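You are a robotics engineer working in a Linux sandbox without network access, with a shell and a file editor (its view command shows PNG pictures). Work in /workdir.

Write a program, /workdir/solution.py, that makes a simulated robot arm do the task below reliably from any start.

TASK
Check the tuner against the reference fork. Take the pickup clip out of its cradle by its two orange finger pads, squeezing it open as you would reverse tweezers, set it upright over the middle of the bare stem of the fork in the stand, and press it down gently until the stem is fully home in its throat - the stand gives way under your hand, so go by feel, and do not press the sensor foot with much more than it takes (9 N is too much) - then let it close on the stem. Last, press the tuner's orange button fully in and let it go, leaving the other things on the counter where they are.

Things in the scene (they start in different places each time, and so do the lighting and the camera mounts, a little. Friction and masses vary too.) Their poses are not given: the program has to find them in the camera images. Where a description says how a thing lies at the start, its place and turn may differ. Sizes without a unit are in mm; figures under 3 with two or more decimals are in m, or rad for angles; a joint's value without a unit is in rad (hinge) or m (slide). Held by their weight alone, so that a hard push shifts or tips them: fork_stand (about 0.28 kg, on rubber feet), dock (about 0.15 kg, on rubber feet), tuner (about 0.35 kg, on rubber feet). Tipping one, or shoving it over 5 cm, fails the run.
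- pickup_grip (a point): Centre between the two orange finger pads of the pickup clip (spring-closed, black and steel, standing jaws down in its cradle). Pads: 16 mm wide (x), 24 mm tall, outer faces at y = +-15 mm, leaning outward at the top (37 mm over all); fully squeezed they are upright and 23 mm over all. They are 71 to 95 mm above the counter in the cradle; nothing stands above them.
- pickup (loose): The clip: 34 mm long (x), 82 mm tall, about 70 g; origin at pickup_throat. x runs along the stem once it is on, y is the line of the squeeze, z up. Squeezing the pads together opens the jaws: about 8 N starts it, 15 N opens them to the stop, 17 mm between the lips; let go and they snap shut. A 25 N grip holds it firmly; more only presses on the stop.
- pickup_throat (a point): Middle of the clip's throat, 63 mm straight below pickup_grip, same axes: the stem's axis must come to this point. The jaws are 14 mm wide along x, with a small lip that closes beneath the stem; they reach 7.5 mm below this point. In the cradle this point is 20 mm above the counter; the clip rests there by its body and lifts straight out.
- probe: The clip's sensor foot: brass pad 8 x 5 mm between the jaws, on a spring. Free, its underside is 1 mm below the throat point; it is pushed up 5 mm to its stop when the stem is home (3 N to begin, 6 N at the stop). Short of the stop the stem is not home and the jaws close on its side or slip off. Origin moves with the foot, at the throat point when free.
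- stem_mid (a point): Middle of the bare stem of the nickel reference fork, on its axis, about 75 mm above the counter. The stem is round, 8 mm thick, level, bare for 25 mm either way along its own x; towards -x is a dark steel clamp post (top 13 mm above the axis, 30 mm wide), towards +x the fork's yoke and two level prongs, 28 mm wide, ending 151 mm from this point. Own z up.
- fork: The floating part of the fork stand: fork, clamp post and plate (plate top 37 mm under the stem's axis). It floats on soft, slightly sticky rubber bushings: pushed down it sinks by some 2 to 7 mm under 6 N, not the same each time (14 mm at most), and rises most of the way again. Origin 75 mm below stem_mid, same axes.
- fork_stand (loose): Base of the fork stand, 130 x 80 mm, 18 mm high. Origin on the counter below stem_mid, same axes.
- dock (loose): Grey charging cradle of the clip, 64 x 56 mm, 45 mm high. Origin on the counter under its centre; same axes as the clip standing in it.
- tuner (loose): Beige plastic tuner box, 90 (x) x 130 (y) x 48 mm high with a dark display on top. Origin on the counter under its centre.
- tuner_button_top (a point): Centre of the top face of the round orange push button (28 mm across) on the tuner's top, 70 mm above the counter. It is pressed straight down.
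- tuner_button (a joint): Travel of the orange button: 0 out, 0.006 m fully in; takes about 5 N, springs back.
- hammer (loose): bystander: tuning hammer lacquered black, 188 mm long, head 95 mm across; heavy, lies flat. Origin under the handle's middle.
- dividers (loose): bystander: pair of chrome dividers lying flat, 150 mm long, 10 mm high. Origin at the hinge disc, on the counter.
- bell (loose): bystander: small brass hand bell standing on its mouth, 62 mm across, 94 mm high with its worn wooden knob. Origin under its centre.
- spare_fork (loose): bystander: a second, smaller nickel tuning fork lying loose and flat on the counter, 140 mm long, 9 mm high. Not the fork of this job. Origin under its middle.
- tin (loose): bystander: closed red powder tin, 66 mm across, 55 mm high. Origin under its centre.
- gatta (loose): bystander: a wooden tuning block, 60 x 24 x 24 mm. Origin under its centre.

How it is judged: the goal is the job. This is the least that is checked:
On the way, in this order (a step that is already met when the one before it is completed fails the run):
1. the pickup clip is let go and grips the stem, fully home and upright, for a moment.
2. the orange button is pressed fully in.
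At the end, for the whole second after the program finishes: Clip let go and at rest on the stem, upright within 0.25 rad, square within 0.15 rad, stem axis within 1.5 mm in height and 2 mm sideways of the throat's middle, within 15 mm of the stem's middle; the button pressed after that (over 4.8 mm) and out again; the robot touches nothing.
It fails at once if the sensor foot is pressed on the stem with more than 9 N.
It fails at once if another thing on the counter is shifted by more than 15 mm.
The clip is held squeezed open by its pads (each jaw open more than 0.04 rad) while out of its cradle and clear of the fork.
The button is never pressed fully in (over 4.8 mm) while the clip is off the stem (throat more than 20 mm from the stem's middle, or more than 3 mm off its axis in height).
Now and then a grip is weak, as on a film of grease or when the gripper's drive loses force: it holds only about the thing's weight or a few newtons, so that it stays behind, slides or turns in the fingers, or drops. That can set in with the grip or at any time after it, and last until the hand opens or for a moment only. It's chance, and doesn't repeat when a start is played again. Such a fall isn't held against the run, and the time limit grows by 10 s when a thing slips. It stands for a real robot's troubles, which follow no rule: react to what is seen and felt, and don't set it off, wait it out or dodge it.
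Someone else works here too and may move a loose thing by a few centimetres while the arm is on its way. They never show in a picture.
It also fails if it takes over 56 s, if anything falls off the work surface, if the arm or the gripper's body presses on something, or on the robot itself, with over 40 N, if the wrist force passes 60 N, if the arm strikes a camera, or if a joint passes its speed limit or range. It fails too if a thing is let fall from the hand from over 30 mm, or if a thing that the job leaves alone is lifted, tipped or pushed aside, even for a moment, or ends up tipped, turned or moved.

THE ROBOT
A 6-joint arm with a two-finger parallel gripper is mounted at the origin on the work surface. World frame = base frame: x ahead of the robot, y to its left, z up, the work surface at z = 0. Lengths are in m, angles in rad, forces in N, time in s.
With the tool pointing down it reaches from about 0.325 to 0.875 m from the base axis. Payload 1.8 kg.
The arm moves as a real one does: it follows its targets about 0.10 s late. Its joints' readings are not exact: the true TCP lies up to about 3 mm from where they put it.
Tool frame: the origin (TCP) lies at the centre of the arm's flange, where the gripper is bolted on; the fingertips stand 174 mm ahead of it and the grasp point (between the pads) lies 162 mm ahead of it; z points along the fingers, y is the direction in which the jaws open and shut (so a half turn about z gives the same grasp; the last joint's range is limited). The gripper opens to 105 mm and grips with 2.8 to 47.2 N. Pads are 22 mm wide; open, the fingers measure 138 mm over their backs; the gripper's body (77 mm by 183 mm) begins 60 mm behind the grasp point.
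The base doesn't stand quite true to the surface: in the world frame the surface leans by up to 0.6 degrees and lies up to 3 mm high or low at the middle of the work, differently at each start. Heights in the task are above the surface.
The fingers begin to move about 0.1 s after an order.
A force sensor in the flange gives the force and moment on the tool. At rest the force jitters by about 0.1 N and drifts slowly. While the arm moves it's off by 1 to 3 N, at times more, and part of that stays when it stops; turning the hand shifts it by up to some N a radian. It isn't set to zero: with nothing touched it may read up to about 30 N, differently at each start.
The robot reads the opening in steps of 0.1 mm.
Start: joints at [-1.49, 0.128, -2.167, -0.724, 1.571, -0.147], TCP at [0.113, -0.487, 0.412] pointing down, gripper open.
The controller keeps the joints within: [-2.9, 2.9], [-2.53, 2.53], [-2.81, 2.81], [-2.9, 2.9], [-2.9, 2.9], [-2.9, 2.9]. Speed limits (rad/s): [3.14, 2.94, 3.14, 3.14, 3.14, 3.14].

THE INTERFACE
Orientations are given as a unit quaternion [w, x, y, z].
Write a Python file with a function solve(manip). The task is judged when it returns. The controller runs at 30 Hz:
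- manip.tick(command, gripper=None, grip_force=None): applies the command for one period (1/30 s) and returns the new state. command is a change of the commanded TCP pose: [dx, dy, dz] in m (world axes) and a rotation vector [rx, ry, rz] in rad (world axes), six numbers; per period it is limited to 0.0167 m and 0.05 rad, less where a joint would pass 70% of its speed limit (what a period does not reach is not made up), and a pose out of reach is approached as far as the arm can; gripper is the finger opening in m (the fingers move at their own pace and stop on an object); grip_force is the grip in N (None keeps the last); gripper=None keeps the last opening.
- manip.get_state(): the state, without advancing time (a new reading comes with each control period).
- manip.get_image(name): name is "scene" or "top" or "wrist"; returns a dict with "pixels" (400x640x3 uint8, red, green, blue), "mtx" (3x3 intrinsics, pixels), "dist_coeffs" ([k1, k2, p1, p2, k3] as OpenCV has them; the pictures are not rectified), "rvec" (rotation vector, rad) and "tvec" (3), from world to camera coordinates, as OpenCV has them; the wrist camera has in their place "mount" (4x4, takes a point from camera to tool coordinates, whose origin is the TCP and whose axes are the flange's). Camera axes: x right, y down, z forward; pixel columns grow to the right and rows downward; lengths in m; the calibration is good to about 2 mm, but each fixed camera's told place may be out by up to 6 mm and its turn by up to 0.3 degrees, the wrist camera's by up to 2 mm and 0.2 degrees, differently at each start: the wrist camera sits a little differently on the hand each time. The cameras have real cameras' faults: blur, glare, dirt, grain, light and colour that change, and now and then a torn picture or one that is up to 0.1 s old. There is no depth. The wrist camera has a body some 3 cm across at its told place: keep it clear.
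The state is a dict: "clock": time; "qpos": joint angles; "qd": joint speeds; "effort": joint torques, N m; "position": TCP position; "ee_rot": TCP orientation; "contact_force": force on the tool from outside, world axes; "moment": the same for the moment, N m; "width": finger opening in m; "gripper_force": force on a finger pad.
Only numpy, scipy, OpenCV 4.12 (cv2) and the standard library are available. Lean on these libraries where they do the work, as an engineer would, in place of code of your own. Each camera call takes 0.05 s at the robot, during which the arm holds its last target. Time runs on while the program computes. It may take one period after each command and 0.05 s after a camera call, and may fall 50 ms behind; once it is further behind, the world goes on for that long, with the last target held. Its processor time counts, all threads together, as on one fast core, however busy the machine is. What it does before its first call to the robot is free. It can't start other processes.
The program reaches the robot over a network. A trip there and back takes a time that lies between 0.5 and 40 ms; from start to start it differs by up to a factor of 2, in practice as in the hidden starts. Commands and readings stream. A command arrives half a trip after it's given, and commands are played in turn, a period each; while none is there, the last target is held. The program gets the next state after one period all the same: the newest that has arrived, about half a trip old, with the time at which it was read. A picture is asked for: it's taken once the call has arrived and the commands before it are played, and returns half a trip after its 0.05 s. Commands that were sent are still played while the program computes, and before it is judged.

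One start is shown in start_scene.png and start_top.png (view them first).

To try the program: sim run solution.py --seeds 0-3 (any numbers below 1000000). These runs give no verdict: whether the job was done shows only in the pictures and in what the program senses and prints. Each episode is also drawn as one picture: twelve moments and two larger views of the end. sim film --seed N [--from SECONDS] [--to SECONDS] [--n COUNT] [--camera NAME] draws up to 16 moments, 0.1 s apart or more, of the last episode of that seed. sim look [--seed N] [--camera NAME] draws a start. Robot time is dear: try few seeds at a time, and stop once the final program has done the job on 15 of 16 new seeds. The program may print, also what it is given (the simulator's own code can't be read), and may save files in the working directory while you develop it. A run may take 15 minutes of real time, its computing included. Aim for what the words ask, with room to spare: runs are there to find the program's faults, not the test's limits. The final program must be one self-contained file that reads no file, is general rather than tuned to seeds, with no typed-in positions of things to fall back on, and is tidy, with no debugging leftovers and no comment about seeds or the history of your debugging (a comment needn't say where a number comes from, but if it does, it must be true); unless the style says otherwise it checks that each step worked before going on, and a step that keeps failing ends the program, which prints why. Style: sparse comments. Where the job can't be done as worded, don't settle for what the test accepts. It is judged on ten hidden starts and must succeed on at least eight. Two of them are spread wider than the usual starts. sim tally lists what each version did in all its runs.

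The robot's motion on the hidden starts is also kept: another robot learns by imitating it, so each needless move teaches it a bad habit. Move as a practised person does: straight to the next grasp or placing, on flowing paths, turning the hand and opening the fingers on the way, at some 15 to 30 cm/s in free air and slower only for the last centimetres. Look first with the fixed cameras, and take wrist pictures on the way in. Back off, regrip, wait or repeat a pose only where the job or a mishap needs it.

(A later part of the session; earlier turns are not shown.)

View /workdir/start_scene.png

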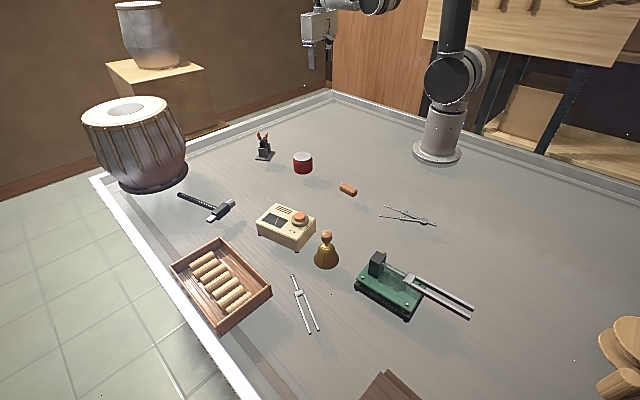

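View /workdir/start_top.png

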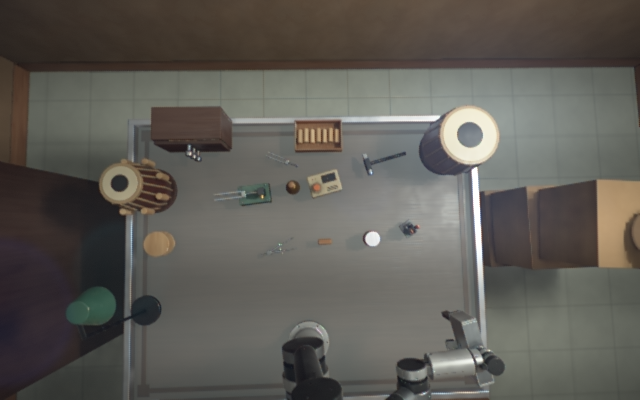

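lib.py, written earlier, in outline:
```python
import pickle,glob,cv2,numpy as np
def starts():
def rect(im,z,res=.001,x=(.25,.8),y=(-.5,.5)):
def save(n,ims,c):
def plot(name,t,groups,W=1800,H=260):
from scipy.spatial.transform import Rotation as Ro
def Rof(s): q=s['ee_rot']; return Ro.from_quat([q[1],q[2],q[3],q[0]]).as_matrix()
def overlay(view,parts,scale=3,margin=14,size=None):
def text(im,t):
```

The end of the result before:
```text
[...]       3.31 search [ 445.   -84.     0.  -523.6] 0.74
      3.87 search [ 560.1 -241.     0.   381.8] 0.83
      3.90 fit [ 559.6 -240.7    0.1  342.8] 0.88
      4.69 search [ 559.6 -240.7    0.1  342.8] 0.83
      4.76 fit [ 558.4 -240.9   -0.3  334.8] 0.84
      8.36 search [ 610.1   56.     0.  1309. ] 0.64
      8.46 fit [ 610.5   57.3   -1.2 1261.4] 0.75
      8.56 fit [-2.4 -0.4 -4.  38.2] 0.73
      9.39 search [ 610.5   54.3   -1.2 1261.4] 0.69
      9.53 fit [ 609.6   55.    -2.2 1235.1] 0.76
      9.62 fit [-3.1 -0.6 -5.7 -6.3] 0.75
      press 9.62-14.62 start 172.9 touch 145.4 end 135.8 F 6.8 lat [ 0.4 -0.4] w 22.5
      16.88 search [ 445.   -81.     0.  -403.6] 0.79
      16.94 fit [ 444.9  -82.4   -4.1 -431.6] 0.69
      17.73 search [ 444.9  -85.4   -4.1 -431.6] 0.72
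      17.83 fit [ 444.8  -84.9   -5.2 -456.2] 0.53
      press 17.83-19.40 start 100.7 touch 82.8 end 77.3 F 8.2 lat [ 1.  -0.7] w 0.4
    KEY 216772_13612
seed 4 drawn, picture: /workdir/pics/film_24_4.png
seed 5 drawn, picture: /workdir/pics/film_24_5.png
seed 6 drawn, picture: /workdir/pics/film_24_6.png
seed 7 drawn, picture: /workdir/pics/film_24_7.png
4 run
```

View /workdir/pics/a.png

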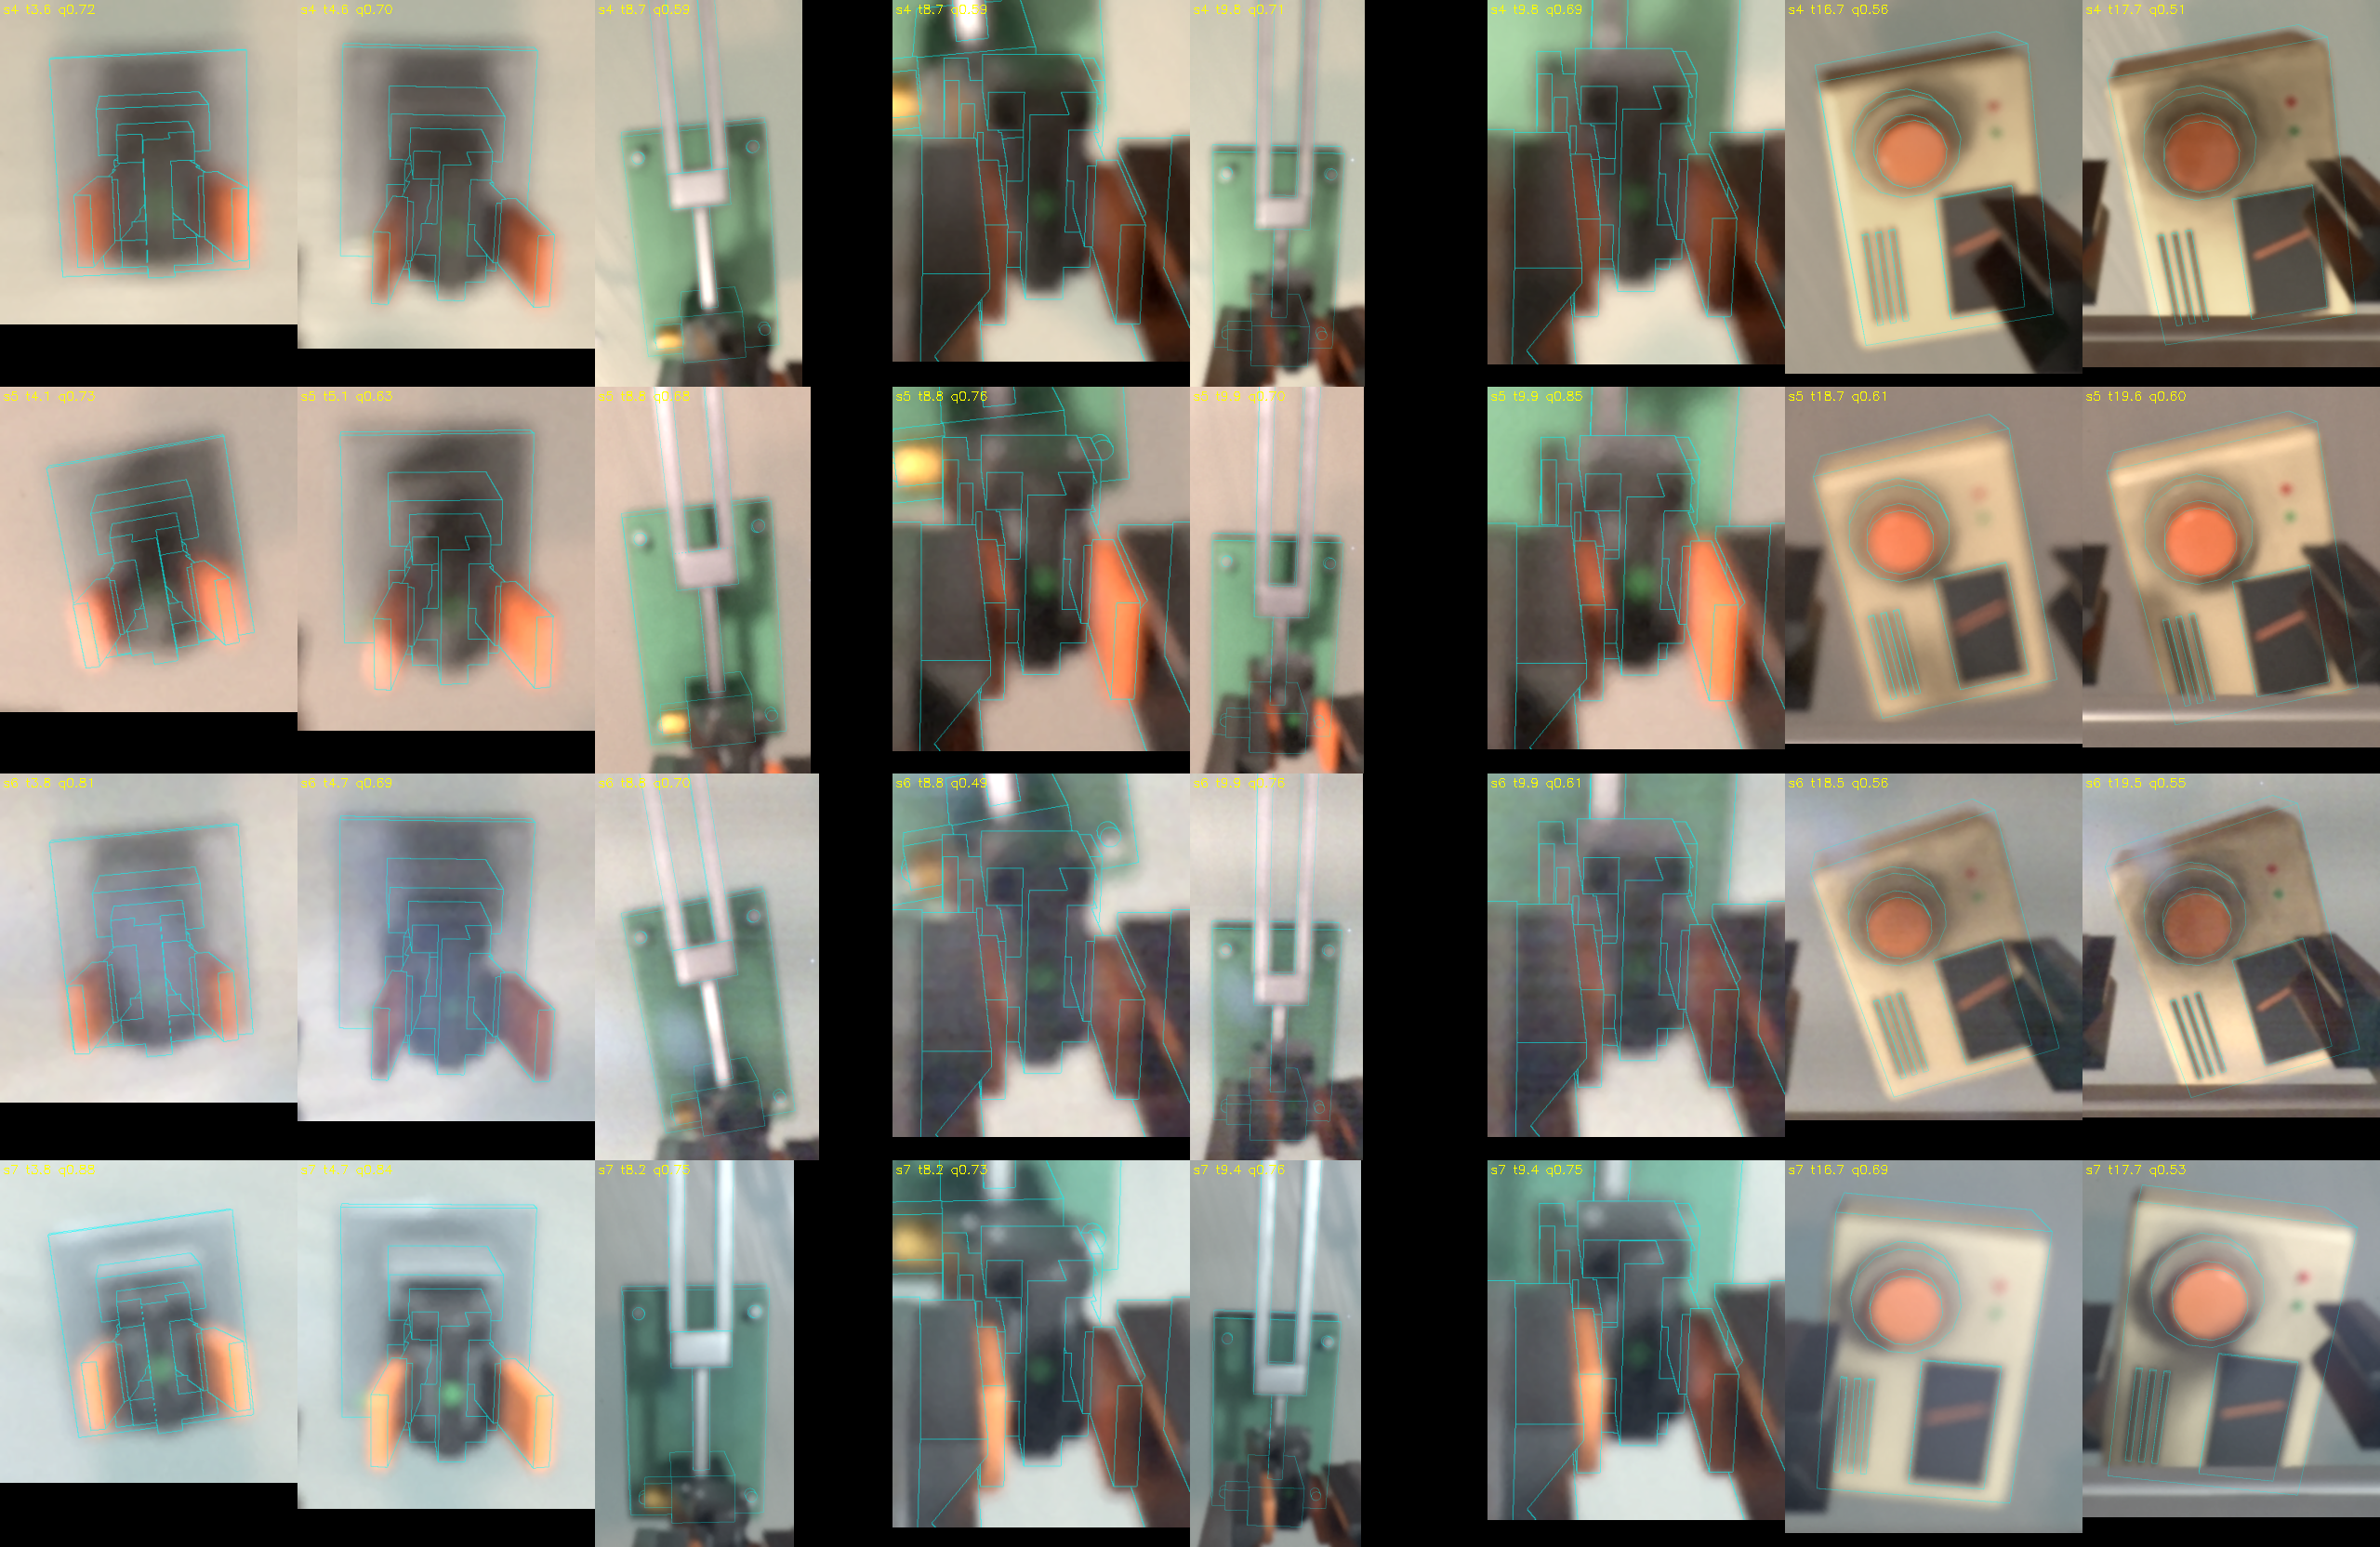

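```bash
cd /workdir; cat > fz.py <<'E'
import sys; from lib import *
ims=[]
for sd in sys.argv[1:]:
    log,pics,ev,tr=pickle.load(open(f'd/s{sd}.pkl','rb'))
    for t0,t1,T in tr:
        if T[0,0]<.125: continue
        L=[s for c,s in log if t0<=s['clock']<=t1+1]; t=np.array([s['clock'] for s in L]); F=np.array([s['contact_force'] for s in L]); z=np.array([s['position'][2] for s in L])
        k=np.searchsorted(t,t1); zero=F[k-2:k+1,2].mean()-T[-1,1]; f=F[:,2]-zero
        print(sd,'peak %.1f'%np.convolve(f,[.5,.5],'valid').max(),'after release %.1f'%f[k+14:k+18].mean())
        plot('tmp',t,[(f's{sd} F, -v(mm/s), z',np.c_[f,np.clip(-np.gradient(z,t)*1e3,-1,12),np.clip((z-z[k])*1e3,-1,12)])],W=900,H=330); ims.append(cv2.imread('pics/tmp.png')[...,::-1])
save('b',ims,2)
E
cat > sp.py <<'E'
import sys; from lib import *
log,pics,ev,tr=pickle.load(open(f'd/s{sys.argv[1]}.pkl','rb'))
g=lambda k:np.array([s[k] for c,s in log]); t,i=np.unique(g('clock'),return_index=True); P=g('position')[i]; V=np.gradient(P,t,axis=0)
plot('a',t,[('z',P[:,2]-.162),('speed, v',np.c_[np.linalg.norm(V,axis=1),V[:,2]]),('F',g('contact_force')[i]-g('contact_force')[0]),('w, gripF',np.c_[g('width')*1e3,g('gripper_force')][i])],H=300)
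E
python3 fz.py 0 1 2 3 4 5 6 7; python3 sp.py 5
```

View /workdir/pics/b.png

View /workdir/pics/a.png

```text
0 peak 7.2 after release 0.7
1 peak 7.1 after release 0.7
2 peak 7.0 after release 0.6
3 peak 7.2 after release 0.9
4 peak 7.0 after release 0.5
5 peak 7.1 after release 0.7
6 peak 7.3 after release 0.7
7 peak 7.1 after release 0.8
```

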